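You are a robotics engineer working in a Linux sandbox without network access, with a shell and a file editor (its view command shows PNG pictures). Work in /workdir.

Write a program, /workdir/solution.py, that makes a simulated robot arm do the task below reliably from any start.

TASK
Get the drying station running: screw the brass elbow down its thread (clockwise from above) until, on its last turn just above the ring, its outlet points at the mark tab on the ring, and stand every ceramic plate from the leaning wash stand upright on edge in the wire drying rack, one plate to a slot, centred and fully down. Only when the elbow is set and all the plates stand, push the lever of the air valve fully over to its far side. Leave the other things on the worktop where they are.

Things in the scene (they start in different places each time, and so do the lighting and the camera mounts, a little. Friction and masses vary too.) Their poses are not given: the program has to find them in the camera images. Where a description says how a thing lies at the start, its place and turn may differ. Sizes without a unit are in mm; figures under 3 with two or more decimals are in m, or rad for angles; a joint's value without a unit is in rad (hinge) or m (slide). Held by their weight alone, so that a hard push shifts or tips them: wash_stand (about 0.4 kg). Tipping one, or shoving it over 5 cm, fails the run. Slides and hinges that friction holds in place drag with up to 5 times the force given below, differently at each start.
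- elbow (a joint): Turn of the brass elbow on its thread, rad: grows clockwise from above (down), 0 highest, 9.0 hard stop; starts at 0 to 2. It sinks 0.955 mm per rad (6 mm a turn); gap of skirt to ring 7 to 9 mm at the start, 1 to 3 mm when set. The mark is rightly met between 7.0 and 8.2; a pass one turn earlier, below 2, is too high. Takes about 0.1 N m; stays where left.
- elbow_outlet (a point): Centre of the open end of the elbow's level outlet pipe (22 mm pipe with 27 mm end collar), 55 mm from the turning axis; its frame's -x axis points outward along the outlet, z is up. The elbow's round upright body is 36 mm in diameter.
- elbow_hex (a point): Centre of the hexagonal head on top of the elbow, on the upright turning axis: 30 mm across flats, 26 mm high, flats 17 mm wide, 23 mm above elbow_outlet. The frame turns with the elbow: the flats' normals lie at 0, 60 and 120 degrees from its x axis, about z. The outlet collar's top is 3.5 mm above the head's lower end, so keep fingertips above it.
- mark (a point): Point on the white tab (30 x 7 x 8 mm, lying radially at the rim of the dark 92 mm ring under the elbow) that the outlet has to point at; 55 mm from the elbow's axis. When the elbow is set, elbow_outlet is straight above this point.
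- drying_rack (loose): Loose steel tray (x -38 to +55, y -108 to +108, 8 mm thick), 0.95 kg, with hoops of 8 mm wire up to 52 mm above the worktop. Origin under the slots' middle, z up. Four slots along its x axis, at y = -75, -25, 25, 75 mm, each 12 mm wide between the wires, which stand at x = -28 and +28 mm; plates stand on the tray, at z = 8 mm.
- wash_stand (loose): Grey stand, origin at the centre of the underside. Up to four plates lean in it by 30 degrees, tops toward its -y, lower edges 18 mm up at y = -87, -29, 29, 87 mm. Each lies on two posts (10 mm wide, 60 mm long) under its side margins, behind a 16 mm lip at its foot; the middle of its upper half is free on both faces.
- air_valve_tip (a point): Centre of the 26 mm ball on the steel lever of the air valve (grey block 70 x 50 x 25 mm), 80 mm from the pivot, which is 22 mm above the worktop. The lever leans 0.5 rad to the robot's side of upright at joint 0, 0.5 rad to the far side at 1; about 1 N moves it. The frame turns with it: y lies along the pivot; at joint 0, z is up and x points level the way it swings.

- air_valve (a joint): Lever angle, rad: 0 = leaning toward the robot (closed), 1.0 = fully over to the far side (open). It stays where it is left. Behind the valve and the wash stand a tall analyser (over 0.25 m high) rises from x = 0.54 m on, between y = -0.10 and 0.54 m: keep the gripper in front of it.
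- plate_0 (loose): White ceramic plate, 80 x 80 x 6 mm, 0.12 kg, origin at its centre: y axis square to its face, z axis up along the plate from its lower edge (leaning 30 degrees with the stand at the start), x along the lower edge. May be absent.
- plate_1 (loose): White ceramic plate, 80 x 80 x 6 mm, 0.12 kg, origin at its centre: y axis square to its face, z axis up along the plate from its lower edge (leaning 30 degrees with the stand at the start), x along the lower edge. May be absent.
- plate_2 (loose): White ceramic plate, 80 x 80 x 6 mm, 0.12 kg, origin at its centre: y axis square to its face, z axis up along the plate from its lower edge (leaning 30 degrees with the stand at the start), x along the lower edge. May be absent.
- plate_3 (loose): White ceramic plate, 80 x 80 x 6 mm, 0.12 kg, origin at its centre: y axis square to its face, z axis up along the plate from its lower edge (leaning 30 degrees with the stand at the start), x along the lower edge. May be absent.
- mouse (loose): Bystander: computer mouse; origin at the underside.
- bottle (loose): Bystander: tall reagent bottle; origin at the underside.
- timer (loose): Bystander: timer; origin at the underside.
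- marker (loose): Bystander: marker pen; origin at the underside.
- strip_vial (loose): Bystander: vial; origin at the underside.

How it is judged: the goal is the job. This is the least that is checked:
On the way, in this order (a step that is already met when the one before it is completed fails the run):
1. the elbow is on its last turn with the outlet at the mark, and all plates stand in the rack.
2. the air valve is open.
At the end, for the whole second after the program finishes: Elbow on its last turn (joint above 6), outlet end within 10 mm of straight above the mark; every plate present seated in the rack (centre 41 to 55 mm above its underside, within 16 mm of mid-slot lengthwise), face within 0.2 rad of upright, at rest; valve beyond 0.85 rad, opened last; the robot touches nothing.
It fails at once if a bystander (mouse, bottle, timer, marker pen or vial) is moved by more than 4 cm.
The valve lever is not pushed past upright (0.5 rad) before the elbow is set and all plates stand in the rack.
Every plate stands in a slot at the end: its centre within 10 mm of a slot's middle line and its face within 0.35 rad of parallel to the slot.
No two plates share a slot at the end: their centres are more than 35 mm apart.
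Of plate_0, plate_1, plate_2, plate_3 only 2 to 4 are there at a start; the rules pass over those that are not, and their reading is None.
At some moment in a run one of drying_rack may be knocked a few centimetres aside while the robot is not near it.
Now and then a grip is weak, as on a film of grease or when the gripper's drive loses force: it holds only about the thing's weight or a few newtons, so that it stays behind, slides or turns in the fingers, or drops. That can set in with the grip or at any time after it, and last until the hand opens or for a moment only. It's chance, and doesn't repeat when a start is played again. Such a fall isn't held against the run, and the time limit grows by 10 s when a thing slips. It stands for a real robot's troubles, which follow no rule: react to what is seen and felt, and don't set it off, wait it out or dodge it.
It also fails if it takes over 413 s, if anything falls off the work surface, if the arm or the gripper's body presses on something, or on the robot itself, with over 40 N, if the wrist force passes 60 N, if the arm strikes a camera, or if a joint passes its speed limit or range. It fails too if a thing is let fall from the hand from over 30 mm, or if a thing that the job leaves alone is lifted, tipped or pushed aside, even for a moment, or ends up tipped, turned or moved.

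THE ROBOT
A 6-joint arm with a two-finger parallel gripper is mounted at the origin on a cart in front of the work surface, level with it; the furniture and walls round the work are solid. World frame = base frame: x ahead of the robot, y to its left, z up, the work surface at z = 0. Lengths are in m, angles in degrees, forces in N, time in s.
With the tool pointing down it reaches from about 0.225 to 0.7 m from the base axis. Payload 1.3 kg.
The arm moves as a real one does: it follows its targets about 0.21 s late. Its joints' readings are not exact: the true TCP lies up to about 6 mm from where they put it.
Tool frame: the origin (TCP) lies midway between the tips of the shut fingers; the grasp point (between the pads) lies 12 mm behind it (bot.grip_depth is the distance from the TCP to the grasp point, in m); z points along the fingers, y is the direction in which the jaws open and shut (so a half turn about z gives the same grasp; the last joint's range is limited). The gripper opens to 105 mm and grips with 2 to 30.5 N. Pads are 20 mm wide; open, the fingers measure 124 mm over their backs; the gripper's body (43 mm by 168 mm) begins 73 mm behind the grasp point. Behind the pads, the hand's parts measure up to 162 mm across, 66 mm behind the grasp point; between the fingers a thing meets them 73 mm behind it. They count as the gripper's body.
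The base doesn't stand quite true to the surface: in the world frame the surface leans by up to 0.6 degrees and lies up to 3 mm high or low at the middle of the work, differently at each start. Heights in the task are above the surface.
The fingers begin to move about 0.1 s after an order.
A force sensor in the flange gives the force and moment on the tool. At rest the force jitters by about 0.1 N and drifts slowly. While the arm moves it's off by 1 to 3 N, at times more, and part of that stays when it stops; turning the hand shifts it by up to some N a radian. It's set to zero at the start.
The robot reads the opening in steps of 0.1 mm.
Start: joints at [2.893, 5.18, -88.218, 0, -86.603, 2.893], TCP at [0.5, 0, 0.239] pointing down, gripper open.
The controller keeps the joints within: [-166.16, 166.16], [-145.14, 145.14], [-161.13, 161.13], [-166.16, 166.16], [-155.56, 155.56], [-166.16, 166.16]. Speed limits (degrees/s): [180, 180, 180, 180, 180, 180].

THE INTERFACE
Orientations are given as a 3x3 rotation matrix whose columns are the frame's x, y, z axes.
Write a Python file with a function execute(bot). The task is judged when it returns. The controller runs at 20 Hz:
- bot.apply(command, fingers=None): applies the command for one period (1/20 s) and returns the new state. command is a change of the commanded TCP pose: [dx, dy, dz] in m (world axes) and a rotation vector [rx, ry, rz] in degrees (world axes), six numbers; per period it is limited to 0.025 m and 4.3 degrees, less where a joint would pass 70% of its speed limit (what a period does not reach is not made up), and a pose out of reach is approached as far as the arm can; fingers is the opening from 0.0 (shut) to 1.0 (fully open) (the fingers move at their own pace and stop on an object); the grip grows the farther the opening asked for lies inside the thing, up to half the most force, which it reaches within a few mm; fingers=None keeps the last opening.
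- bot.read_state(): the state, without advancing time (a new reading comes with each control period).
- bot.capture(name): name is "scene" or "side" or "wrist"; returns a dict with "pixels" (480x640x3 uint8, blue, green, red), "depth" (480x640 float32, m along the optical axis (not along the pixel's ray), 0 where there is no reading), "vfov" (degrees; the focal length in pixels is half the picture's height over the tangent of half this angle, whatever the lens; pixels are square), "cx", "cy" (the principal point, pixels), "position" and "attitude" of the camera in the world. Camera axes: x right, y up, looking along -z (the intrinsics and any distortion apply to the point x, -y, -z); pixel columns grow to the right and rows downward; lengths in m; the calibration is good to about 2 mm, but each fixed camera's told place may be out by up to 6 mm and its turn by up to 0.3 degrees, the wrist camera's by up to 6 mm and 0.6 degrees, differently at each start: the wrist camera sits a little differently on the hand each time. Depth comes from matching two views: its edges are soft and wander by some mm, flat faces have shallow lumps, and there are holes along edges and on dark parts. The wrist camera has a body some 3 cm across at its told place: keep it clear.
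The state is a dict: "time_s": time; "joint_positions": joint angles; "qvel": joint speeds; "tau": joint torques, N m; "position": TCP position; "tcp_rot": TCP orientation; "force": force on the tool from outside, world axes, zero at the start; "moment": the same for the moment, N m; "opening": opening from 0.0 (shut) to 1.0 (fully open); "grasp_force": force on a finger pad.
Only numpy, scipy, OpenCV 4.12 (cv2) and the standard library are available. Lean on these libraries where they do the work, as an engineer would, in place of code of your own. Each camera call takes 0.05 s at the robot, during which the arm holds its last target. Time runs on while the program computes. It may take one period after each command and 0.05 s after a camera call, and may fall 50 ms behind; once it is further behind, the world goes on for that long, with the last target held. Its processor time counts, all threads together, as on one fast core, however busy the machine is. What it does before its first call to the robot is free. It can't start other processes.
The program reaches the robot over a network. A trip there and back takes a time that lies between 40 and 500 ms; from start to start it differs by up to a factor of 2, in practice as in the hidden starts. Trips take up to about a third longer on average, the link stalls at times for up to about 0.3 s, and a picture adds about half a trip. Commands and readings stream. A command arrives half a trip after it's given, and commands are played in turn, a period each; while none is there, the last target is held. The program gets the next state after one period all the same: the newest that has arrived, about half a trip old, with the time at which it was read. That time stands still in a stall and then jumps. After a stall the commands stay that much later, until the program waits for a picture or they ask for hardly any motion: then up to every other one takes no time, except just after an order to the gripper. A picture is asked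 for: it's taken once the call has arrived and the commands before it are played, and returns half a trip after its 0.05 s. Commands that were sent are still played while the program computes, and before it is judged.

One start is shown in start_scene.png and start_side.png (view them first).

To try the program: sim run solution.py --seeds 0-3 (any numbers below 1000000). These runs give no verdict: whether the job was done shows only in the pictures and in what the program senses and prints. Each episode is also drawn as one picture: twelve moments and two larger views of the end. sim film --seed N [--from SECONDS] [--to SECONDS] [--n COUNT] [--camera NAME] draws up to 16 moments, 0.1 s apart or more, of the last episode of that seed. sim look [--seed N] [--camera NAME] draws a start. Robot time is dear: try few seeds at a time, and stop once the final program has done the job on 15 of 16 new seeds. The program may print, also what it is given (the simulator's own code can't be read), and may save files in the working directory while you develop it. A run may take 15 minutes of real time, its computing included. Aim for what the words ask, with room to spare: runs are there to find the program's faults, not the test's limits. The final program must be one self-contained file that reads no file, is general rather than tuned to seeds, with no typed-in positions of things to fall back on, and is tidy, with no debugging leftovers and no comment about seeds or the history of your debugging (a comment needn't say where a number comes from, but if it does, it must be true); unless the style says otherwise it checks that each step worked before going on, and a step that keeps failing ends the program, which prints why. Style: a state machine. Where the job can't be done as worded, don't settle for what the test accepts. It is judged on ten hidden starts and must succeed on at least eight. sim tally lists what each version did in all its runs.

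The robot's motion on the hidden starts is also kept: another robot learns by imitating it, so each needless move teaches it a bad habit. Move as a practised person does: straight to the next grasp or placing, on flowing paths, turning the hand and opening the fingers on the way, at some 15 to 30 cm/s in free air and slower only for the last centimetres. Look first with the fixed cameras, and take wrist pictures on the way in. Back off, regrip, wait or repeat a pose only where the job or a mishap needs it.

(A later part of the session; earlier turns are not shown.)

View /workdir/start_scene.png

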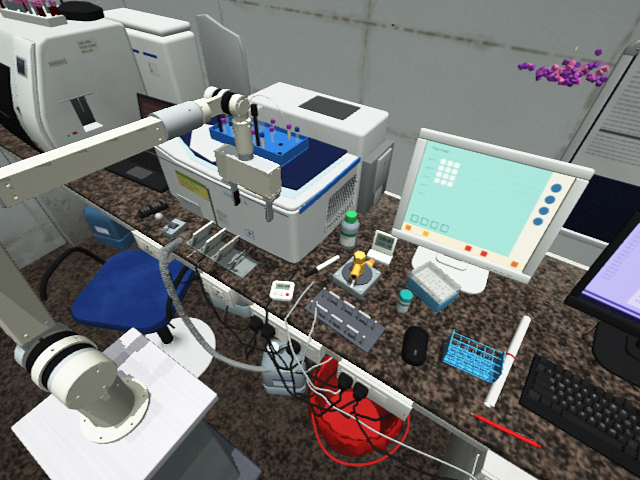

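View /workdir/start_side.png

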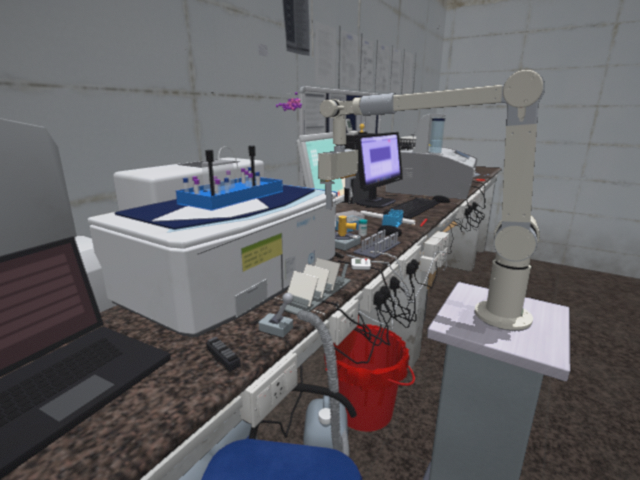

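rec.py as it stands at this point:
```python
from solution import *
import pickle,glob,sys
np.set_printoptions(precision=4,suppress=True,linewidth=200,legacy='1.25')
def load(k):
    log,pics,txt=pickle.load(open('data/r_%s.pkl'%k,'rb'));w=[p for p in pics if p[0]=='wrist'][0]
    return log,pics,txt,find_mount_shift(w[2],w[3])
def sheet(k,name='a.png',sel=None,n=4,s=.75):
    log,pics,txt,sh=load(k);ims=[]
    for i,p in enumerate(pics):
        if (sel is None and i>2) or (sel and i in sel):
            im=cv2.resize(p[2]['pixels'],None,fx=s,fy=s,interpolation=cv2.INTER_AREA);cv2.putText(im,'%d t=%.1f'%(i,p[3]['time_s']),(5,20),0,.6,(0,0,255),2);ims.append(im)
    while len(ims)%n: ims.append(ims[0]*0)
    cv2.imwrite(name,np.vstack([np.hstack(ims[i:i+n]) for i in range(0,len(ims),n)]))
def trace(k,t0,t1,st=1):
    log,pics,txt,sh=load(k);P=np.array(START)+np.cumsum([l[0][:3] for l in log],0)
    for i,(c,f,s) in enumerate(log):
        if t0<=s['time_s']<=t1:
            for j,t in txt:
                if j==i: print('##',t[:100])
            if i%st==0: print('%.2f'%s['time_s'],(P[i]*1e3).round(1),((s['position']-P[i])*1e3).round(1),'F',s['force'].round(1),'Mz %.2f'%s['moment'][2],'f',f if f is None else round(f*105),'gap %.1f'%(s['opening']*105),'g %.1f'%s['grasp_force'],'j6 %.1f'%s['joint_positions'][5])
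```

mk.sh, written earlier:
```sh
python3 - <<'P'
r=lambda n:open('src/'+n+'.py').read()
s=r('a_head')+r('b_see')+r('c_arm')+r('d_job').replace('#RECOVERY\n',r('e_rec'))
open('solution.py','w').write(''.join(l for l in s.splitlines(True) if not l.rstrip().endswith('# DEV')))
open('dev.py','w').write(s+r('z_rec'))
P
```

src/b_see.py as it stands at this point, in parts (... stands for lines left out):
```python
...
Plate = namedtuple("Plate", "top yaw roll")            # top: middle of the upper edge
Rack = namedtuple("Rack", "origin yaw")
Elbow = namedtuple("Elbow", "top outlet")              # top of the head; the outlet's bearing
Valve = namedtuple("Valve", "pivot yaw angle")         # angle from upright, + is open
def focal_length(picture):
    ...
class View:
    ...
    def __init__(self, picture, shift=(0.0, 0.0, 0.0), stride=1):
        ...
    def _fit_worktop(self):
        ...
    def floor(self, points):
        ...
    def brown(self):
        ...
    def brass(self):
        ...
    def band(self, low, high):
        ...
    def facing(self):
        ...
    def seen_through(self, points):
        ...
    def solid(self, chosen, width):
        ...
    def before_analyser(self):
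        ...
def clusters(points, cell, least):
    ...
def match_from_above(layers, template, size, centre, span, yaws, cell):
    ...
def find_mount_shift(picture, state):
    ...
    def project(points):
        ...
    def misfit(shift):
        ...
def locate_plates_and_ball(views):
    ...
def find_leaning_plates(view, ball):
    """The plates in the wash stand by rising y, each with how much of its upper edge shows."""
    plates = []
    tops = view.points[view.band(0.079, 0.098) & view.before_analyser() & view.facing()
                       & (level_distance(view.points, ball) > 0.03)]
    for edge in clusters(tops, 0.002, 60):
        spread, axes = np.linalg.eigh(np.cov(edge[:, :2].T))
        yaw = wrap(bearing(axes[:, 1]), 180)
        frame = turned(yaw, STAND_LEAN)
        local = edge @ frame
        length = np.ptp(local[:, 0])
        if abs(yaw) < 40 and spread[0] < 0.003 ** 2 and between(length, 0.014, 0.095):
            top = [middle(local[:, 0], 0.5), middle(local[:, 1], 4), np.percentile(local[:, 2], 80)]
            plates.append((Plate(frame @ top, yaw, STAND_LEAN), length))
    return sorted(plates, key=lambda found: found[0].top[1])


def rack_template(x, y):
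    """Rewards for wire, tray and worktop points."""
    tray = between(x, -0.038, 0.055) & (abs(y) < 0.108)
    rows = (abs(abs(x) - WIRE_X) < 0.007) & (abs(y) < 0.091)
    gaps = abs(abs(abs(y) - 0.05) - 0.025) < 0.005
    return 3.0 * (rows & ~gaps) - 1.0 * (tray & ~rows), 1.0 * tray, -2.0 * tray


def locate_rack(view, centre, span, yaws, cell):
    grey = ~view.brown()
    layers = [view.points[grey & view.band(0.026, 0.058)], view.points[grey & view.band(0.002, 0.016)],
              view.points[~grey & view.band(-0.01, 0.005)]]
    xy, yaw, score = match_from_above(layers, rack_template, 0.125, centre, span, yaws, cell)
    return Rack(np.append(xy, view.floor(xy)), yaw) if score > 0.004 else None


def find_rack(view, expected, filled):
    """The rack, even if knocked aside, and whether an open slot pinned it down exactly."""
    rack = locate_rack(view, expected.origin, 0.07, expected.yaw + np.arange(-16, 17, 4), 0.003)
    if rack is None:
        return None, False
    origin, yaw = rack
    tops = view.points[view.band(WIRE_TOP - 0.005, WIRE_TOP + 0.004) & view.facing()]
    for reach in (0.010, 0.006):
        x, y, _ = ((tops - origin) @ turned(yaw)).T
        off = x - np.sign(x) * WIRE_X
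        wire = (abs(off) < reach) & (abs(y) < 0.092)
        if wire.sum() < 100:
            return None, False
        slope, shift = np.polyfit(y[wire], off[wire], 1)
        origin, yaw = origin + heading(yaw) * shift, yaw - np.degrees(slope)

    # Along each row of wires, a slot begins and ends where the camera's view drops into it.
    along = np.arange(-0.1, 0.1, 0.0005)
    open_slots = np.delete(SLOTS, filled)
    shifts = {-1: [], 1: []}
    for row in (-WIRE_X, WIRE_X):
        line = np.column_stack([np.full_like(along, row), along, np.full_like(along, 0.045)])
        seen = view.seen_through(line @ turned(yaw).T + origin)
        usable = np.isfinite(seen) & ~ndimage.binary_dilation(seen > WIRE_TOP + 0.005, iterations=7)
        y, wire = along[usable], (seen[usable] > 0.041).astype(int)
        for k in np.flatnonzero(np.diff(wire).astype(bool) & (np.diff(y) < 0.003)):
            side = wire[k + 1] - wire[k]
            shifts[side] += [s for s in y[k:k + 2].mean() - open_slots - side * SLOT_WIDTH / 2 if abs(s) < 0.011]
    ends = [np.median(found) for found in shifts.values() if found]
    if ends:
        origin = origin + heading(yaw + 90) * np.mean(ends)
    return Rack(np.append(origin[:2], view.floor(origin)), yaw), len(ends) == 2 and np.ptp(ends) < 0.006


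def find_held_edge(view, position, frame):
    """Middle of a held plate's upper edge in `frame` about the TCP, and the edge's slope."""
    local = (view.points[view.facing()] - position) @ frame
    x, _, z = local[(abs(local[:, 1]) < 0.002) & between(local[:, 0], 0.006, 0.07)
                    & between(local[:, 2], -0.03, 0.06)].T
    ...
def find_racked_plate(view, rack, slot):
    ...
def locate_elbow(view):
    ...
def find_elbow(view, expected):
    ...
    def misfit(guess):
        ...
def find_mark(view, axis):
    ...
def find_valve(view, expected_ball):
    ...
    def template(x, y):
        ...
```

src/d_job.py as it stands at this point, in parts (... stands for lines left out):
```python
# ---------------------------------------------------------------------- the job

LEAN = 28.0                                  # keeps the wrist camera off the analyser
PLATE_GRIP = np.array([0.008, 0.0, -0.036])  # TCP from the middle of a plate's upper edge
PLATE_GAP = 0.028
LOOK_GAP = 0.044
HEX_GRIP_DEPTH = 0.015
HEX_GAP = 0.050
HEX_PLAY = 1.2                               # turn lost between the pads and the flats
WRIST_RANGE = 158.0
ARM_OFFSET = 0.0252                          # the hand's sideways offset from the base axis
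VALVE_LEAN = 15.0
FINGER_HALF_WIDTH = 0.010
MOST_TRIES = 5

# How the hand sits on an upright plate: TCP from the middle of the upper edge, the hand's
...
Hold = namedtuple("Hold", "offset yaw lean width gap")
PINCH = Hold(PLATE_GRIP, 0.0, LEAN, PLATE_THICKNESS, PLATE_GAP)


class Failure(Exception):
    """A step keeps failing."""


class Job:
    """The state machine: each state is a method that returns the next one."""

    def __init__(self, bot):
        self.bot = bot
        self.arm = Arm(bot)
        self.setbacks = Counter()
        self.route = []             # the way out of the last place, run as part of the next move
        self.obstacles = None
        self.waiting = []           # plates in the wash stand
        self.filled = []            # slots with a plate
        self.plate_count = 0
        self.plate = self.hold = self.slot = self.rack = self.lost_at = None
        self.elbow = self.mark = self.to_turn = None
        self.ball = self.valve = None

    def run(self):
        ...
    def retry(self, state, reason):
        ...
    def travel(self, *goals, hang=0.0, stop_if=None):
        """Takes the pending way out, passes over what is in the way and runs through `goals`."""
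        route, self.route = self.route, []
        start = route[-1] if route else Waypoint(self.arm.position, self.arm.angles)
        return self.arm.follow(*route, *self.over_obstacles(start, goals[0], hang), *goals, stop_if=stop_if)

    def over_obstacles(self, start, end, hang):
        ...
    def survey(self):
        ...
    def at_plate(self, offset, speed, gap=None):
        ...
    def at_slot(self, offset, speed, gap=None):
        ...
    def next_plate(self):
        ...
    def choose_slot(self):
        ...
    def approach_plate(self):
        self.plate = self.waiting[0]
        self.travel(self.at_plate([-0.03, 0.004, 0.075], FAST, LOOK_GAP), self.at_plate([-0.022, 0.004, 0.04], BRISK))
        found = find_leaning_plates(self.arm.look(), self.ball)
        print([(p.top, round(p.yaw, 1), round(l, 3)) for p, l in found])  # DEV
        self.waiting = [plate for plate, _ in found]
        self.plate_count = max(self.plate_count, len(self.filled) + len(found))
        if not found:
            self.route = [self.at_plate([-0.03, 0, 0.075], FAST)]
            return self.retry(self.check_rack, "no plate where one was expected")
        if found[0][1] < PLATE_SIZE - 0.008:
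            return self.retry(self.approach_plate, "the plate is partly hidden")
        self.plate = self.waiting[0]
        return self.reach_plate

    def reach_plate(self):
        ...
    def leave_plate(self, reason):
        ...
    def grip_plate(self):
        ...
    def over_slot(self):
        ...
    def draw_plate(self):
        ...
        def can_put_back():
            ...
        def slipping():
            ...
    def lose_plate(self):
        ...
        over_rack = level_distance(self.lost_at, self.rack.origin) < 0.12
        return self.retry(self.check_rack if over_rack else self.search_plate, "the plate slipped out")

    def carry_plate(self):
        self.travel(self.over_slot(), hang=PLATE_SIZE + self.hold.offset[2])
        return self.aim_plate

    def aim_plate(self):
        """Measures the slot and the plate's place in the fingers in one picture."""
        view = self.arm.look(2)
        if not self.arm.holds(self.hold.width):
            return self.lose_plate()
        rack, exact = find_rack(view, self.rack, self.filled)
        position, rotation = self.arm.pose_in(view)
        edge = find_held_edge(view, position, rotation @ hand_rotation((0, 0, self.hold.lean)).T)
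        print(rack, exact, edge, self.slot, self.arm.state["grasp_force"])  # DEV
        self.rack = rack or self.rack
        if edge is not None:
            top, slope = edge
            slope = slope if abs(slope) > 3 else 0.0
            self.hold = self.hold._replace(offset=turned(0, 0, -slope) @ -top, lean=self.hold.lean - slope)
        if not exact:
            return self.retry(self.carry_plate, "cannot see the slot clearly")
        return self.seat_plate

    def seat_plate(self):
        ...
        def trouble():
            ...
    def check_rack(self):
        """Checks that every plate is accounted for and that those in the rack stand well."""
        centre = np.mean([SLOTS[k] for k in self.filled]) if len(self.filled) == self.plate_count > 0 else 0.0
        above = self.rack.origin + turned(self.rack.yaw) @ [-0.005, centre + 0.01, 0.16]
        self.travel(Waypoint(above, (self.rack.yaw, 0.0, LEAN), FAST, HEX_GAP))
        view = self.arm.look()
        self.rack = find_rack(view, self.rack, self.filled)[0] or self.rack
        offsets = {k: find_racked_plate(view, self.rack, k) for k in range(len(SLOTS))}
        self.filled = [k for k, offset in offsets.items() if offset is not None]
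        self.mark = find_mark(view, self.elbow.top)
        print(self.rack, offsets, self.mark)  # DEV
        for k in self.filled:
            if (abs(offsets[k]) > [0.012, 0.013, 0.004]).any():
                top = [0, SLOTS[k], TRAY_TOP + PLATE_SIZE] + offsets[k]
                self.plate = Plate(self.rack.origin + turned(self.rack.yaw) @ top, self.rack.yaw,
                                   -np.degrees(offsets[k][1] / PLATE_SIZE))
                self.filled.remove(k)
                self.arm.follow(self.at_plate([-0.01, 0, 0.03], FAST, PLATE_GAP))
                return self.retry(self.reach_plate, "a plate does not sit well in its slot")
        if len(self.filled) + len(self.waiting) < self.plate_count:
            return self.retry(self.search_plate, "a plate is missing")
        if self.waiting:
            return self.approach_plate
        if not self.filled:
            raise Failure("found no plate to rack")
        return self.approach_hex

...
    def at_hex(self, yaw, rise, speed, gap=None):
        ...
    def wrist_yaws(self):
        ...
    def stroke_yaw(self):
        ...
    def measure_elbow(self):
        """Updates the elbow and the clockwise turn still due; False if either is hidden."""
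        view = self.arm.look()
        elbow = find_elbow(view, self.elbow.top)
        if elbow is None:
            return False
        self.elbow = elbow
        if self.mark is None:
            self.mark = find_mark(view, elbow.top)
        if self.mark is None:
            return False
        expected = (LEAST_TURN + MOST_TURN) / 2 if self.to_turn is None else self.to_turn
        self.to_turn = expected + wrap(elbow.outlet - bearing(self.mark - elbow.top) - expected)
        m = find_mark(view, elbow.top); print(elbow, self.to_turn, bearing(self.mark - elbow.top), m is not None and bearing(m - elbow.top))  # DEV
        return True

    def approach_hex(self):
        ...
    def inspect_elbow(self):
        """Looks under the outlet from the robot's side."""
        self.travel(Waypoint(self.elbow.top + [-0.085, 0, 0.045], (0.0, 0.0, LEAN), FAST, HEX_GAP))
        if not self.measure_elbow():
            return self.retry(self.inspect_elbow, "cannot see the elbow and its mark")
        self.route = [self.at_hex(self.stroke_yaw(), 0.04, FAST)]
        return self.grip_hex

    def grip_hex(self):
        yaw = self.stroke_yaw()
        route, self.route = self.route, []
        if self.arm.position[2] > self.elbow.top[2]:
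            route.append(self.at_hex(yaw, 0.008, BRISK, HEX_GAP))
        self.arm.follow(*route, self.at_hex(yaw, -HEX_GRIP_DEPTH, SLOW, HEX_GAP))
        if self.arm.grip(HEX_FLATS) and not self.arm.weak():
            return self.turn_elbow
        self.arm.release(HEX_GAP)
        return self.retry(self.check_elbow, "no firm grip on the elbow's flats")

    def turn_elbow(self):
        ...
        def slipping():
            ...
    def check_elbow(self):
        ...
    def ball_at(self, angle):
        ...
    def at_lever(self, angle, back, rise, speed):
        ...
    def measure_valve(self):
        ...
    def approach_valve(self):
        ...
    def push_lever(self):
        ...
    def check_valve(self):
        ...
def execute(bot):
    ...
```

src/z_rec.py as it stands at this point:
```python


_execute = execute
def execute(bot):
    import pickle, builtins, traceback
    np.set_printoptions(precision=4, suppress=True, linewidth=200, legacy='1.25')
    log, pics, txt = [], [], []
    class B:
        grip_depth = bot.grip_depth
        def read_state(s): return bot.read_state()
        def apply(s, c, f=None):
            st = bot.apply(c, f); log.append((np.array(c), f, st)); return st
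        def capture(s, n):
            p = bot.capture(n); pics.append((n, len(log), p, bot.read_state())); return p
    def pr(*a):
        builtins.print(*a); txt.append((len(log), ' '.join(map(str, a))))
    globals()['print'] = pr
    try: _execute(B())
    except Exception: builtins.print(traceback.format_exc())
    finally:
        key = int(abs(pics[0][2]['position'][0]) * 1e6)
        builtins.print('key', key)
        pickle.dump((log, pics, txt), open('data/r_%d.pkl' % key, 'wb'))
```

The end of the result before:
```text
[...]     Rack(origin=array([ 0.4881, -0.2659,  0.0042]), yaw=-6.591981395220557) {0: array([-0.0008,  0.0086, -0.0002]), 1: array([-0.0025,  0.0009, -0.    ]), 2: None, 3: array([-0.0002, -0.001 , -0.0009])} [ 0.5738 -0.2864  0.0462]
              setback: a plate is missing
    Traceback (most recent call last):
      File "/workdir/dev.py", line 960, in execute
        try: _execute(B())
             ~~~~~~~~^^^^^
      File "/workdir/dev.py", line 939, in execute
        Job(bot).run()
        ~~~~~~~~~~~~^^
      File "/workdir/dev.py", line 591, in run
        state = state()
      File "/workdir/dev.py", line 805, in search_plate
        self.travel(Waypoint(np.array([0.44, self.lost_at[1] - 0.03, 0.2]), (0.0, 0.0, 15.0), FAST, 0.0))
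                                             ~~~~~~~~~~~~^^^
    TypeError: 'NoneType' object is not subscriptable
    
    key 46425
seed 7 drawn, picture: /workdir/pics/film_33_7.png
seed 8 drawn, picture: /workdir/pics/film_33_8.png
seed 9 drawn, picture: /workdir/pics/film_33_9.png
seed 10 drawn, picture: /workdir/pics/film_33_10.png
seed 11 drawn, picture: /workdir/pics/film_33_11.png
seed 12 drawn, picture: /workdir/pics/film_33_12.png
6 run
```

```bash
cd /workdir; python3 -c "
from rec import *
sheet(46425,'a.png',(3,5,7,9));sheet(27571,'b.png',range(7,15))
cv2.imwrite('a.png',np.vstack([cv2.imread('a.png'),cv2.imread('b.png')]))
log,pics,txt,sh=load(27571)
for i in (8,9,10,11): v=View(pics[i][2],sh);print(find_elbow(v,np.array([.5308,-.1925,.1263])),find_mark(v,np.array([.5328,-.1945,.12])))
"
```

View /workdir/a.png

View /workdir/pics/film_33_10.png

```text
Elbow(top=array([ 0.5336, -0.1958,  0.1214]), outlet=-166.67460192601513) None
Elbow(top=array([ 0.5331, -0.1949,  0.1208]), outlet=-165.734608775692) None
Elbow(top=array([ 0.5331, -0.1944,  0.1206]), outlet=-165.3628669603765) None
Elbow(top=array([ 0.5328, -0.1945,  0.1206]), outlet=-165.52970593004196) [ 0.4771 -0.2058  0.0455]
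```

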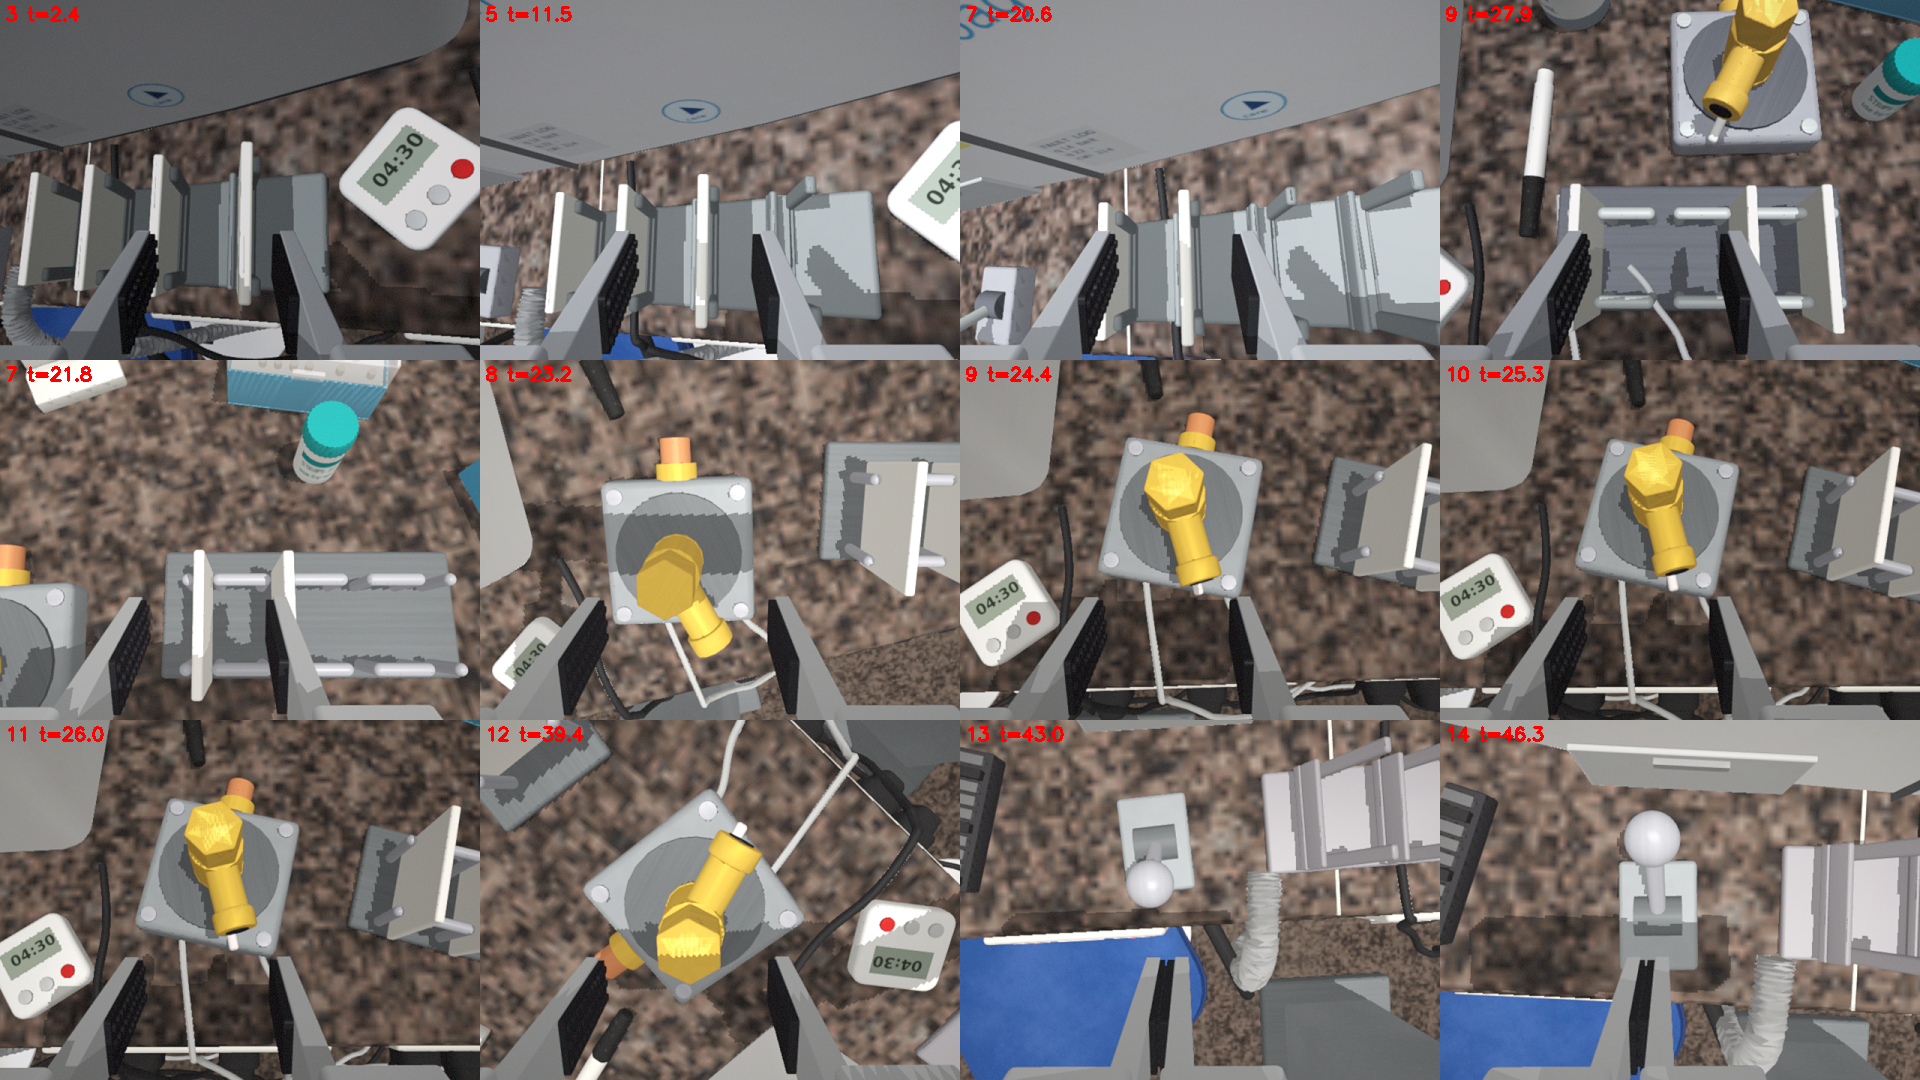

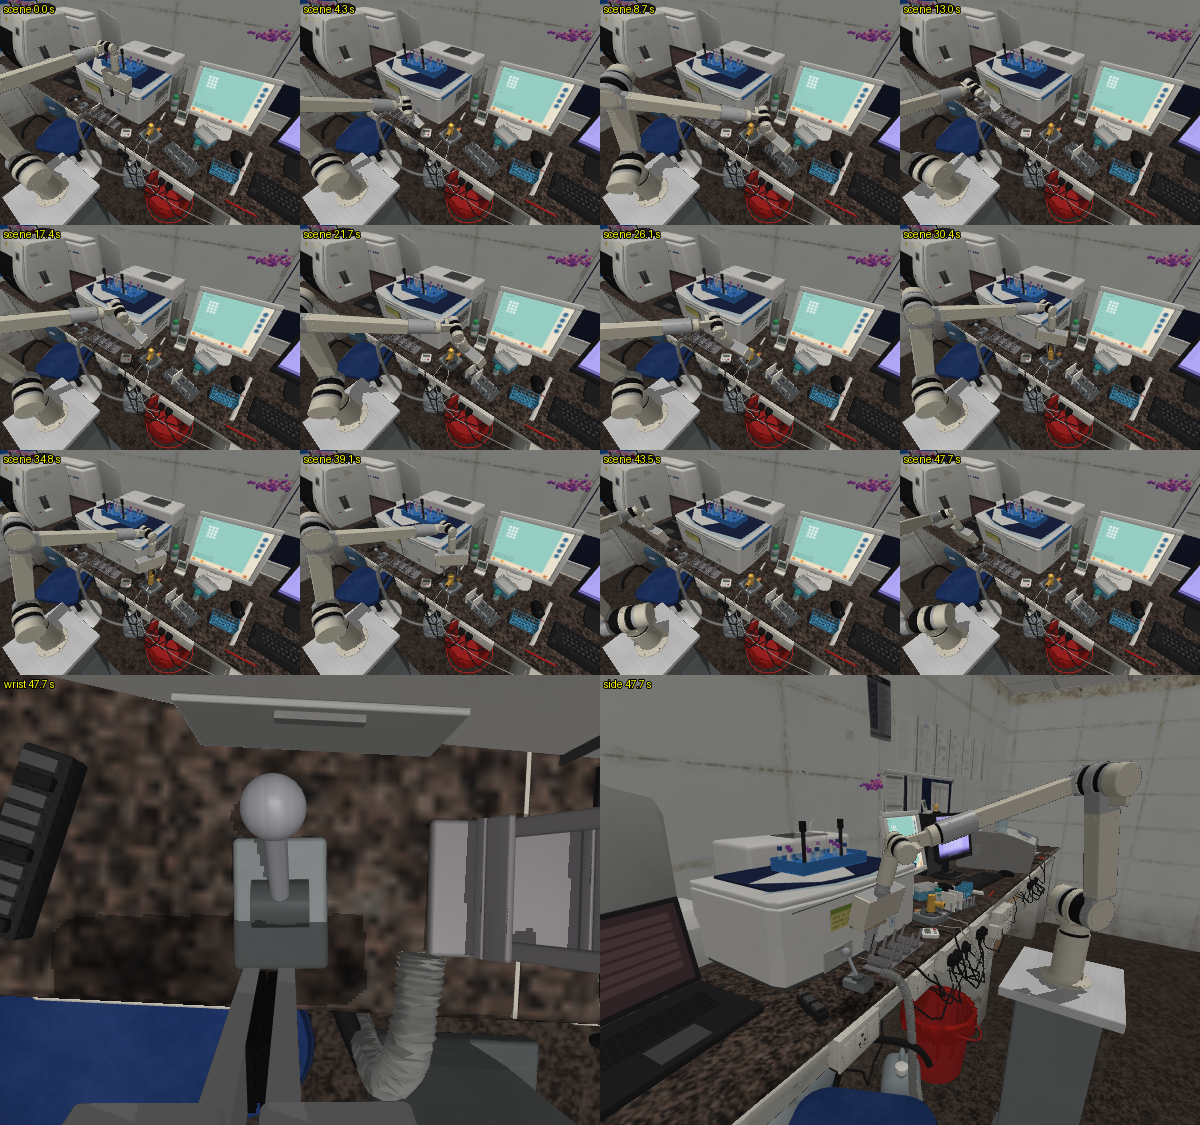

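```bash
cd /workdir; python3 - <<'E'
s=open('src/b_see.py').read()
a=s.index("    plates = []\n    tops");b=s.index("def rack_template")
s=s[:a]+'''    tops = view.points[view.band(0.079, 0.098) & view.before_analyser() & view.facing()
                       & (level_distance(view.points, ball) > 0.03)]
    plates, stand_yaw = [], None
    for edge in sorted(clusters(tops, 0.002, 40), key=lambda group: -np.ptp(group[:, 0])):
        whole = np.ptp(edge[:, 0]) > 0.06
        yaw = wrap(bearing(np.linalg.eigh(np.cov(edge[:, :2].T))[1][:, 1]), 180)
        yaw = yaw if whole or stand_yaw is None else stand_yaw
        frame = turned(yaw, STAND_LEAN)
        x, y, z = (edge @ frame).T
        along = middle(x, 0.5) if whole else x.max() + EDGE_BLUR - PLATE_SIZE / 2
        top = frame @ [along, middle(y, 4), np.percentile(z, 80)]
        if (abs(yaw) < 40 and y.std() < 0.004 and between(np.ptp(x), 0.008, 0.095)
                and all(level_distance(top, plate.top) > 0.03 or abs((top - plate.top) @ frame[:, 1]) > 0.02
                        for plate, _ in plates if False)
                and all(abs((top - plate.top) @ frame[:, 1]) > 0.02 for plate, _ in plates)):
            plates.append((Plate(top, yaw, STAND_LEAN), np.ptp(x)))
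            stand_yaw = plates[0][0].yaw
    return sorted(plates, key=lambda found: found[0].top[1])


def find_fallen_plates(view):
    """Centre and axes (two edges, upward normal) of each plate that shows its face."""
    chosen = (view.facing() & view.band(0.003, 0.11) & ~view.brown() & (view.colours[:, 2] > 0.97 * view.colours[:, 0])
              & ((view.points[:, 0] < ANALYSER_FRONT - 0.003) | (view.points[:, 1] < ANALYSER_SPAN[0] - 0.01)))
    points, plates = view.points[chosen], []
    untried = np.ones(len(points), bool)
    for _ in range(40):
        if untried.sum() < 100:
            break
        seed = points[untried][untried.sum() // 2]
        reach = np.linalg.norm(points - seed, axis=1)
        face = points[reach < 0.008]
        untried &= reach > 0.012
        for radius in (0.02, 0.05, 0.12):
            if len(face) < 20:
                break
            centre, normal = face.mean(axis=0), np.linalg.eigh(np.cov(face.T))[1][:, 0]
            flat = (abs((points - centre) @ normal) < 0.0015) & (reach < radius)
            face = points[flat]
        else:
            frame = Rotation.align_vectors([normal * np.sign(normal[2])], [UP])[0].as_matrix()
            for patch in clusters((face - centre) @ frame, 0.002, 500)[:1]:
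                xy, sides, angle = cv2.minAreaRect((patch[:, :2] * 1000).astype("f4"))
                area = len(np.unique((patch[:, :2] // 0.004), axis=0)) * 0.004 ** 2
                untried &= ~flat
                if np.allclose(sides, PLATE_SIZE * 1000, atol=8) and area > 0.6 * PLATE_SIZE ** 2:
                    centre = centre + frame @ [xy[0] / 1000, xy[1] / 1000, -PLATE_THICKNESS / 2]
                    plates.append((centre, frame @ turned(angle)))
    return plates


def find_held_face(view, position, frame):
    """For a plate held by its sides: the middle of its upper edge in `frame`, and its swing."""
    local = (view.points[view.facing()] - position) @ frame
    face = local[(abs(local[:, 1]) < 0.025) & (np.hypot(local[:, 0], local[:, 2]) < 0.085)][:, ::2]
    if len(face) < 200:
        return None
    on = np.ones(len(face), bool)
    for reach in (0.004, 0.002, 0.0015):
        centre, down = face[on].mean(axis=0), np.linalg.eigh(np.cov(face[on].T))[1][:, 1]
        down = down * np.sign(down @ centre)
        outward = np.array([-down[1], down[0]])
        on = abs((face - centre) @ outward) < reach
    length = np.percentile((face[on] - centre) @ down, 99.7) + EDGE_BLUR
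    x, z = centre + down * (length - PLATE_SIZE) - outward * PLATE_THICKNESS / 2
    return np.array([x, 0, z]), np.degrees(np.arctan2(down[0], -down[1]))


'''+s[b:]
s=s.replace('''                and all(level_distance(top, plate.top) > 0.03 or abs((top - plate.top) @ frame[:, 1]) > 0.02
                        for plate, _ in plates if False)
''','')
open('src/b_see.py','w').write(s)

s=open('src/d_job.py').read()
s=s.replace('''        self.travel(self.at_plate([-0.03, 0.004, 0.075], FAST, LOOK_GAP), self.at_plate([-0.022, 0.004, 0.04], BRISK))
        found = find_leaning_plates(self.arm.look(), self.ball)
''','''        gap = PLATE_GAP if self.plate_count else LOOK_GAP
        self.travel(self.at_plate([-0.034, 0.002, 0.075], FAST, gap), self.at_plate([-0.026, 0.002, 0.04], BRISK))
        view = self.arm.look()
        found = find_leaning_plates(view, self.ball)
''')
s=s.replace('''        self.waiting = [plate for plate, _ in found]
        self.plate_count = max(self.plate_count, len(self.filled) + len(found))
        if not found:
            self.route = [self.at_plate([-0.03, 0, 0.075], FAST)]
            return self.retry(self.check_rack, "no plate where one was expected")
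        if found[0][1] < PLATE_SIZE - 0.008:
            return self.retry(self.approach_plate, "the plate is partly hidden")
''','''        hidden = [(plate, 0.0) for plate in self.waiting[1:]
                  if not view.seen_through(plate.top[None])[0] < 0.1
                  and all(level_distance(plate.top, other.top) > 0.03 for other, _ in found)]
        found = sorted(found + hidden, key=lambda pair: pair[0].top[1])
        self.waiting = [plate for plate, _ in found]
        self.plate_count = max(self.plate_count, len(self.filled) + len(found))
        if not found:
            self.route = [self.at_plate([-0.034, 0, 0.075], FAST)]
            self.lost_at = self.plate.top
            return self.retry(self.search_plate, "no plate where one was expected")
        if found[0][1] < PLATE_SIZE - 0.008:
            return self.retry(self.approach_plate, "the plate is partly hidden")
''')
s=s.replace('''        if self.mark is None:
            self.mark = find_mark(view, elbow.top)
        if self.mark is None:
            return False
''','''        mark = find_mark(view, elbow.top)
        self.mark = self.mark if mark is None else mark
        if self.mark is None:
            return False
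''')
s=s.replace("HEX_PLAY = 1.2","HEX_PLAY = 0.7")
s=s.replace('''to rack")
        return self.approach_hex''','''to rack")
        return self.inspect_elbow if self.mark is None else self.approach_hex''')
s=s.replace("[-0.085, 0, 0.045], (0.0, 0.0, LEAN)","[-0.125, 0, 0.045], (0.0, 0.0, LEAN + 4)")
s=s.replace('''        self.route = [self.at_hex(self.stroke_yaw(), 0.04, FAST)]
        return self.grip_hex''','''        return self.approach_hex''')
s=s.replace('''        route, self.route = self.route, []
        if self.arm.position[2] > self.elbow.top[2]:
            route.append(self.at_hex(yaw, 0.008, BRISK, HEX_GAP))
        self.arm.follow(*route,''','''        above = [self.at_hex(yaw, 0.008, BRISK, HEX_GAP)] if self.arm.position[2] > self.elbow.top[2] else []
        self.arm.follow(*above,''')
s=s.replace('''        position, rotation = self.arm.pose_in(view)
        edge = find_held_edge(view, position, rotation @ hand_rotation((0, 0, self.hold.lean)).T)
        print(rack, exact, edge, self.slot, self.arm.state["grasp_force"])  # DEV
        self.rack = rack or self.rack
        if edge is not None:
            top, slope = edge
            slope = slope if abs(slope) > 3 else 0.0
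            self.hold = self.hold._replace(offset=turned(0, 0, -slope) @ -top, lean=self.hold.lean - slope)
        if not exact:''','''        self.rack = rack or self.rack
        self.measure_hold(view)
        print(rack, exact, self.hold, self.slot, self.arm.state["grasp_force"])  # DEV
        if not exact:''')
s=s.replace('''    def aim_plate(self):''','''    def measure_hold(self, view):
        """Updates how the plate sits in the fingers, in case it slid or turned."""
        position, rotation = self.arm.pose_in(view)
        find = find_held_edge if self.hold.width == PLATE_THICKNESS else find_held_face
        found = find(view, position, rotation @ hand_rotation((0, 0, self.hold.lean)).T)
        if found is not None:
            top, slope = found
            self.hold = self.hold._replace(offset=turned(self.hold.yaw, 0, -slope) @ -top, lean=self.hold.lean - slope)

    def aim_plate(self):''')
s=s.replace("self.plate = self.hold = self.slot = self.rack = self.lost_at = None","self.plate = self.hold = self.slot = self.rack = self.lost_at = self.pick = None")
open('src/d_job.py','w').write(s)
E
cat > src/e_rec.py <<'E'
    # ----- a fallen plate

    def search_plate(self):
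        """Looks down on the strip from the stand to the rack, starting where the plate was lost."""
        places = np.linspace(self.rack.origin[1], self.ball[1] - 0.15, 4)
        first = self.rack.origin[1] if self.lost_at is None else self.lost_at[1] - 0.03
        for y in [first, *places[np.argsort(abs(places - first))]]:
            self.travel(Waypoint(np.array([ANALYSER_FRONT - 0.12, y, 0.19]), (0.0, 0.0, 20.0), FAST, 0.0))
            view = self.arm.look(2)
            leaning = [plate for plate, shown in find_leaning_plates(view, self.ball) if shown > 0.06]
            known = [plate.top for plate in self.waiting]
            strays = [plate for plate in leaning if all(level_distance(plate.top, top) > 0.03 for top in known)]
            if strays:
                self.waiting = sorted(self.waiting + strays, key=lambda plate: plate.top[1])
                return self.approach_plate
            centres = [p.top - turned(p.yaw, p.roll) @ UP * PLATE_SIZE / 2 for p in self.waiting]
            centres += [self.rack.origin + turned(self.rack.yaw) @ [0, SLOTS[k], 0.048] for k in self.filled]
            for centre, axes in find_fallen_plates(view):
                print("fallen", centre, axes[:, 2], bearing(axes[:, 0]))  # DEV
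                if all(np.linalg.norm(centre - other) > 0.02 for other in centres):
                    self.lost_at = centre + [0, 0.03, 0]
                    return self.plan_pick(view, centre, axes)
        return self.retry(self.check_rack, "cannot find the fallen plate")

    def plan_pick(self, view, centre, axes):
        """Chooses the grip on a fallen plate that has the most room."""
        outside = (abs((view.points - centre) @ axes) > [0.043, 0.043, 0.006]).any(axis=1)
        clutter = view.points[outside & view.facing() & view.band(0.002, 0.125)]
        options = []
        for quarter in range(4):
            ahead, across, normal = (axes @ turned(90 * quarter)).T
            yaw, roll = bearing(across) - 90, np.degrees(np.arcsin(across[2]))
            yaw = wrap(yaw + 45) - 45
            if between(yaw, -135, 100) and ahead[2] < 0.45:
                angles = (yaw, roll, SIDE_GRIP_LEAN)
                corner = centre - ahead * SIDE_GRIP_OFFSET - normal * PLATE_THICKNESS * 0.6
                grip = Waypoint(corner + turned(*angles)[:, 0] * FINGER_HALF_WIDTH, angles, SLOW, FULL_OPENING)
                options.append((crowding(grip, clutter) + abs(roll) + abs(yaw) / 10 + 30 * ahead[2], grip, None))
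            if ahead[2] > 0.6:
                yaw = wrap(bearing(across), 180)
                side = normal * np.sign(normal @ heading(yaw + 90))
                plate = Plate(centre + ahead * PLATE_SIZE / 2, yaw, np.degrees(np.arcsin(side[2])))
                grip = Waypoint(plate.top + turned(plate.yaw, plate.roll) @ PLATE_GRIP,
                                (plate.yaw, plate.roll, LEAN), SLOW, PLATE_GAP)
                options.append((crowding(grip, clutter), grip, plate))
        print([(round(c), g.position, np.round(g.angles), p is not None) for c, g, p in options])  # DEV
        cost, self.pick, plate = min(options, key=lambda option: option[0])
        if not np.isfinite(cost):
            raise Failure("the fallen plate lies where the hand cannot grip it")
        if plate is None:
            return self.grip_sides
        self.plate = plate
        self.arm.follow(self.at_plate([-0.02, 0, 0.06], FAST, PLATE_GAP))
        return self.reach_plate

    def grip_sides(self):
        """Grips a lying plate by two sides, close to one end."""
        arm, pick = self.arm, self.pick
        above = pick._replace(position=pick.position + turned(*pick.angles[:2]) @ [-0.01, 0, 0.035], speed=BRISK)
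        arm.follow(above._replace(position=np.append(above.position[:2] - [0.015, 0], 0.14), speed=FAST), above)
        arm.hold(1.0, until=arm.arrived)
        arm.follow(pick._replace(speed=SLOW / 2), stop_if=arm.pushed(8))
        arm.hold(0.3)
        arm.hold(0.6, PLATE_SIZE + 0.003)
        if arm.grip(PLATE_SIZE):
            return self.swing_plate
        arm.release(FULL_OPENING)
        self.route = [above, above._replace(position=above.position + 0.07 * UP)]
        return self.retry(self.search_plate, "missed the fallen plate")

    def swing_plate(self):
        """Lifts the plate in a light grip, so that it swings down between the pads."""
        arm, pick = self.arm, self.pick
        arm.hold(0.4, arm.gap - LIGHT_SQUEEZE)
        print("light", arm.gap, arm.state["grasp_force"])  # DEV
        ahead = heading(pick.angles[0])
        arm.follow(Waypoint(pick.position + 0.035 * UP + 0.005 * ahead, pick.angles, SLOW),
                   Waypoint(np.append(pick.position[:2], 0.15), (pick.angles[0], 0.0, SIDE_GRIP_LEAN), SLOW))
        arm.hold(0.6)
        print("light", arm.gap, arm.state["grasp_force"])  # DEV
        if not arm.grip(PLATE_SIZE):
            return self.lose_plate()
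        self.hold = Hold(np.array([0.0, 0.0, SIDE_GRIP_OFFSET - PLATE_SIZE / 2]), -90.0, 0.0, PLATE_SIZE, PLATE_SIZE + 0.012)
        self.measure_hold(arm.look(2))
        print(self.hold)  # DEV
        self.choose_slot()
        clear = np.array([ANALYSER_FRONT - 0.11, min(arm.position[1], ANALYSER_SPAN[0] - 0.08), 0.2])
        self.route = [Waypoint(clear, (np.clip(pick.angles[0], -90, 0), 0.0, 10.0), BRISK)]
        return self.carry_plate

E
python3 - <<'E'
s=open('/workdir/src/d_job.py').read()
s=s.replace("LOOK_GAP = 0.044\n","""LOOK_GAP = 0.044
SIDE_GRIP_LEAN = 28.0
SIDE_GRIP_OFFSET = 0.026                     # from a fallen plate's centre toward one end
LIGHT_SQUEEZE = 0.0006
""")
s=s.replace('''class Job:''','''def crowding(pose, clutter):
    """How much clutter lies in the hand's room at a pose; infinite at the worktop or analyser."""
    frame = turned(*pose.angles)
    x, y, z = ((clutter - pose.position) @ frame).T
    fingers = (abs(x) < 0.011) & between(abs(y), pose.gap / 2 - 0.01, pose.gap / 2 + 0.012) & between(z, 0, 0.08)
    body = (abs(x) < 0.024) & (abs(y) < 0.086) & between(z, 0.076, 0.2)
    corners = [*itertools.product((-0.022, 0.022), (-0.084, 0.084), (0.08, 0.15)),
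               *itertools.product((0.055, 0.085), (-0.023, 0.007), (0.13, 0.16))]
    x, y, z = (np.array(corners) @ frame.T + pose.position).T
    if (z < 0.012).any() or x.max() > ANALYSER_FRONT - 0.004 and y[x > ANALYSER_FRONT - 0.03].max() > ANALYSER_SPAN[0] - 0.01:
        return np.inf
    return fingers.sum() + 5 * body.sum()


class Job:''')
open('/workdir/src/d_job.py','w').write(s)
s=open('/workdir/src/z_rec.py').read()
s=s.replace("            st = bot.apply(c, f);","""            if DROP is not None and log:
                l = log[-1][2]
                if not dr and l['grasp_force'] > 9 and l['opening'] < .1 and l['position'][1] < DROP[key() % len(DROP)]: dr.append(len(log))
                if dr and len(log) - dr[0] < 3: f = .12
                elif dr and len(log) - dr[0] == 3: f = 0.
            st = bot.apply(c, f);""")
s=s.replace("    class B:","    dr = []\n    key = lambda: int(abs(pics[0][2]['position'][0]) * 1e6)\n    class B:")
s=s.replace("        builtins.print(*a); txt","        if DROP and dr and 'approach_' in str(a[0]): raise Failure('dev stop')\n        builtins.print(*a); txt")
s=s.replace("""        key = int(abs(pics[0][2]['position'][0]) * 1e6)
        builtins.print('key', key)
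""","""        builtins.print('key', key()); B().capture('scene')
""").replace("% key, 'wb'","% key(), 'wb'")
s="\nDROP = None\n"+s
open('/workdir/src/z_rec.py','w').write(s)
E
sh mk.sh; sed 's/^DROP = None/DROP = [0.08, 0.03, -0.02]/' dev.py > drop.py;  sim run drop.py --seeds 1,2,4,5 > run.log; cat run.log
```

```text
seed 1: ran (9.82 s, 0.26 s of it while the program computed)
  peaks (forces smoothed over 0.04 s; joint_speed as a share of its limit): {'wrist_N': 3.93, 'joint_speed': 0.38}
  printed:
       0.0 s  survey
       0.0 s  approach_plate
    [(array([0.4549, 0.1231, 0.0895]), 0.3, 0.076), (array([0.4548, 0.1803, 0.0883]), 0.3, 0.053), (array([0.4542, 0.2957, 0.0869]), 0.1, 0.075)]
       2.5 s  reach_plate
       3.6 s  grip_plate
       4.1 s  draw_plate
    SLIP [ 0.4493 -0.2296  0.1531] [ 0.4538 -0.126   0.1536] 0.010052255853797829 0.02254488179460168
              setback: the plate slipped out
       6.1 s  search_plate
    fallen [ 0.4299 -0.1289  0.0131] [0.0163 0.1129 0.9935] 68.13890484207971
    Traceback (most recent call last):
      File "/workdir/drop.py", line 1129, in execute
        try: _execute(B())
             ~~~~~~~~^^^^^
      File "/workdir/drop.py", line 1098, in execute
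        Job(bot).run()
        ~~~~~~~~~~~~^^
      File "/workdir/drop.py", line 659, in run
        state = state()
      File "/workdir/drop.py", line 902, in search_plate
        return self.plan_pick(view, centre, axes)
               ~~~~~~~~~~~~~~^^^^^^^^^^^^^^^^^^^^
      File "/workdir/drop.py", line 926, in plan_pick
        print([(round(c), g.position, np.round(g.angles), p is not None) for c, g, p in options])  # DEV
                ~~~~~^^^
    OverflowError: cannot convert float infinity to integer
    
    key 58106
seed 2: stopped at 57.38 s: the program stopped with an error, or used up its computing time (57.38 s, 0.61 s of it while the program computed)
  peaks (forces smoothed over 0.04 s; joint_speed as a share of its limit): {'wrist_N': 3.66, 'joint_speed': 0.35}
  printed:
    Traceback (most recent call last):
      File "/workdir/drop.py", line 1133, in execute
        pickle.dump((log, pics, txt), open('data/r_%d.pkl' % key(), 'wb'))
        ~~~~~~~~~~~^^^^^^^^^^^^^^^^^^^^^^^^^^^^^^^^^^^^^^^^^^^^^^^^^^^^^^^
    OSError: [Errno 27] File too large
       0.0 s  survey
       0.0 s  approach_plate
    [(array([0.475 , 0.1483, 0.0889]), -0.5, 0.076), (array([0.4782, 0.2056, 0.0883]), -0.5, 0.048)]
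       2.5 s  reach_plate
       3.5 s  grip_plate
       4.1 s  draw_plate
    SLIP [ 0.4697 -0.1787  0.1483] [ 0.4742 -0.0704  0.1495] 0.009089805825242719 0.10292710969224572
              setback: the plate slipped out
       6.0 s  search_plate
              setback: cannot find the fallen plate
      12.5 s  check_rack
    Rack(origin=array([ 0.4709, -0.2766,  0.0004]), yaw=-5.0586141873622195) {0: None, 1: None, 2: None, 3: None} [ 0.587  -0.2493  0.0416]
              setback: a plate is missing
      15.1 s  search_plate
              setback: cannot find the fallen plate
      23.6 s  check_rack
    Rack(origin=array([ 0.4707, -0.277 ,  0.0002]), yaw=-5.309830185954309) {0: None, 1: None, 2: None, 3: None} [ 0.5868 -0.2492  0.0413]
              setback: a plate is missing
      26.3 s  search_plate
              setback: cannot find the fallen plate
      34.7 s  check_rack
    Rack(origin=array([ 0.4706, -0.2768,  0.0002]), yaw=-5.179723184904902) {0: None, 1: None, 2: None, 3: None} [ 0.5868 -0.2489  0.0415]
              setback: a plate is missing
      37.4 s  search_plate
              setback: cannot find the fallen plate
      45.9 s  check_rack
    Rack(origin=array([ 0.4707, -0.2773,  0.0002]), yaw=-5.112427147628404) {0: None, 1: None, 2: None, 3: None} [ 0.5862 -0.2488  0.0413]
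              setback: a plate is missing
      48.6 s  search_plate
              setback: cannot find the fallen plate
    stopped: cannot find the fallen plate
    key 29338
seed 4: stopped at 59.81 s: the program stopped with an error, or used up its computing time (59.81 s, 0.49 s of it while the program computed)
  peaks (forces smoothed over 0.04 s; joint_speed as a share of its limit): {'wrist_N': 3.09, 'joint_speed': 0.42}
  printed:
    Traceback (most recent call last):
      File "/workdir/drop.py", line 1133, in execute
        pickle.dump((log, pics, txt), open('data/r_%d.pkl' % key(), 'wb'))
        ~~~~~~~~~~~^^^^^^^^^^^^^^^^^^^^^^^^^^^^^^^^^^^^^^^^^^^^^^^^^^^^^^^
    OSError: [Errno 27] File too large
       0.0 s  survey
       0.0 s  approach_plate
    [(array([0.4693, 0.0996, 0.0916]), 3.4, 0.077), (array([0.4659, 0.1562, 0.09  ]), 3.4, 0.047), (array([0.4621, 0.214 , 0.0891]), 3.2, 0.076)]
       2.8 s  reach_plate
       3.9 s  grip_plate
       4.6 s  draw_plate
    SLIP [ 0.4802 -0.2792  0.1549] [ 0.4803 -0.1235  0.1568] 0.010052255853797829 0.06659630220383406
              setback: the plate slipped out
       6.7 s  search_plate
              setback: cannot find the fallen plate
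      14.4 s  check_rack
    Rack(origin=array([ 0.487 , -0.3342,  0.0067]), yaw=5.1385555952167055) {0: None, 1: None, 2: None, 3: None} [ 0.6083 -0.2454  0.0459]
              setback: a plate is missing
      17.6 s  search_plate
              setback: cannot find the fallen plate
      25.5 s  check_rack
    Rack(origin=array([ 0.4866, -0.3341,  0.0065]), yaw=5.2141018656401785) {0: None, 1: None, 2: None, 3: None} [ 0.6062 -0.2446  0.0453]
              setback: a plate is missing
      28.7 s  search_plate
              setback: cannot find the fallen plate
      36.8 s  check_rack
    Rack(origin=array([ 0.4864, -0.334 ,  0.0065]), yaw=5.136322184659854) {0: None, 1: None, 2: None, 3: None} [ 0.6055 -0.2445  0.0453]
              setback: a plate is missing
      40.1 s  search_plate
              setback: cannot find the fallen plate
      48.0 s  check_rack
    Rack(origin=array([ 0.4866, -0.3341,  0.0065]), yaw=5.218367241245186) {0: None, 1: None, 2: None, 3: None} [ 0.6066 -0.2445  0.0453]
              setback: a plate is missing
      51.2 s  search_plate
              setback: cannot find the fallen plate
    stopped: cannot find the fallen plate
    key 51553
seed 5: ran (21.53 s, 0.23 s of it while the program computed)
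  peaks (forces smoothed over 0.04 s; joint_speed as a share of its limit): {'wrist_N': 5.33, 'joint_speed': 0.65}
  printed:
       0.0 s  survey
       0.0 s  approach_plate
    [(array([0.4747, 0.081 , 0.0876]), 1.5, 0.078), (array([0.4734, 0.1388, 0.087 ]), 1.1, 0.043), (array([0.4714, 0.1965, 0.0867]), 1.1, 0.08), (array([0.4696, 0.2547, 0.0865]), 2.0, 0.078)]
       2.3 s  reach_plate
       3.4 s  grip_plate
       4.0 s  draw_plate
    SLIP [ 0.4868 -0.168   0.1491] [ 0.4857 -0.0627  0.1507] 0.009624500285551112 0.129601014778018
              setback: the plate slipped out
       5.5 s  search_plate
    fallen [ 0.4703 -0.1478  0.0135] [-0.068  -0.1808  0.9812] 21.65127257168324
    [(337, array([ 0.455 , -0.1539,  0.0112]), array([23.,  8., 28.]), False), (10, array([ 0.4632, -0.1319,  0.0183]), array([-68.,   8.,  28.]), False)]
       6.6 s  grip_sides
      11.5 s  swing_plate
    light 0.0795625356938892 15.249199569225311
    light 0.0795625356938892 15.249073505401611
    Hold(offset=array([-0.    , -0.0015, -0.0268]), yaw=-90.0, lean=-53.143485181934395, width=0.08, gap=0.092)
      15.2 s  carry_plate
      16.8 s  aim_plate
    Rack(origin=array([ 0.4817, -0.299 , -0.0018]), yaw=7.763512170524964) False Hold(offset=array([ 0.    , -0.0014, -0.0265]), yaw=-90.0, lean=-53.95616201779332, width=0.08, gap=0.092) 0 15.249999761581421
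              setback: cannot see the slot clearly
      17.2 s  carry_plate
      17.6 s  aim_plate
    Rack(origin=array([ 0.4815, -0.299 , -0.0021]), yaw=7.837772887540724) False Hold(offset=array([ 0.    , -0.0013, -0.0266]), yaw=-90.0, lean=-53.965760047470205, width=0.08, gap=0.092) 0 15.249740481376648
              setback: cannot see the slot clearly
      17.9 s  carry_plate
      18.2 s  aim_plate
    Rack(origin=array([ 0.4812, -0.3006, -0.0022]), yaw=7.88332864592534) False Hold(offset=array([ 0.    , -0.0013, -0.0266]), yaw=-90.0, lean=-53.95093511781411, width=0.08, gap=0.092) 0 15.249703824520111
              setback: cannot see the slot clearly
      18.5 s  carry_plate
      18.9 s  aim_plate
    Rack(origin=array([ 0.4812, -0.3001, -0.0021]), yaw=7.777079878989335) False Hold(offset=array([ 0.    , -0.0013, -0.0266]), yaw=-90.0, lean=-53.969087489128285, width=0.08, gap=0.092) 0 15.249820053577423
              setback: cannot see the slot clearly
      19.2 s  carry_plate
      19.5 s  aim_plate
    Rack(origin=array([ 0.4815, -0.3008, -0.0021]), yaw=7.598230761314618) False Hold(offset=array([ 0.    , -0.0013, -0.0266]), yaw=-90.0, lean=-53.96979906616032, width=0.08, gap=0.092) 0 15.249868333339691
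              setback: cannot see the slot clearly
    stopped: cannot see the slot clearly
    key 42442
seed 1 drawn, picture: /workdir/pics/film_37_1.png
seed 2 drawn, picture: /workdir/pics/film_37_2.png
seed 4 drawn, picture: /workdir/pics/film_37_4.png
seed 5 drawn, picture: /workdir/pics/film_37_5.png
4 run
```

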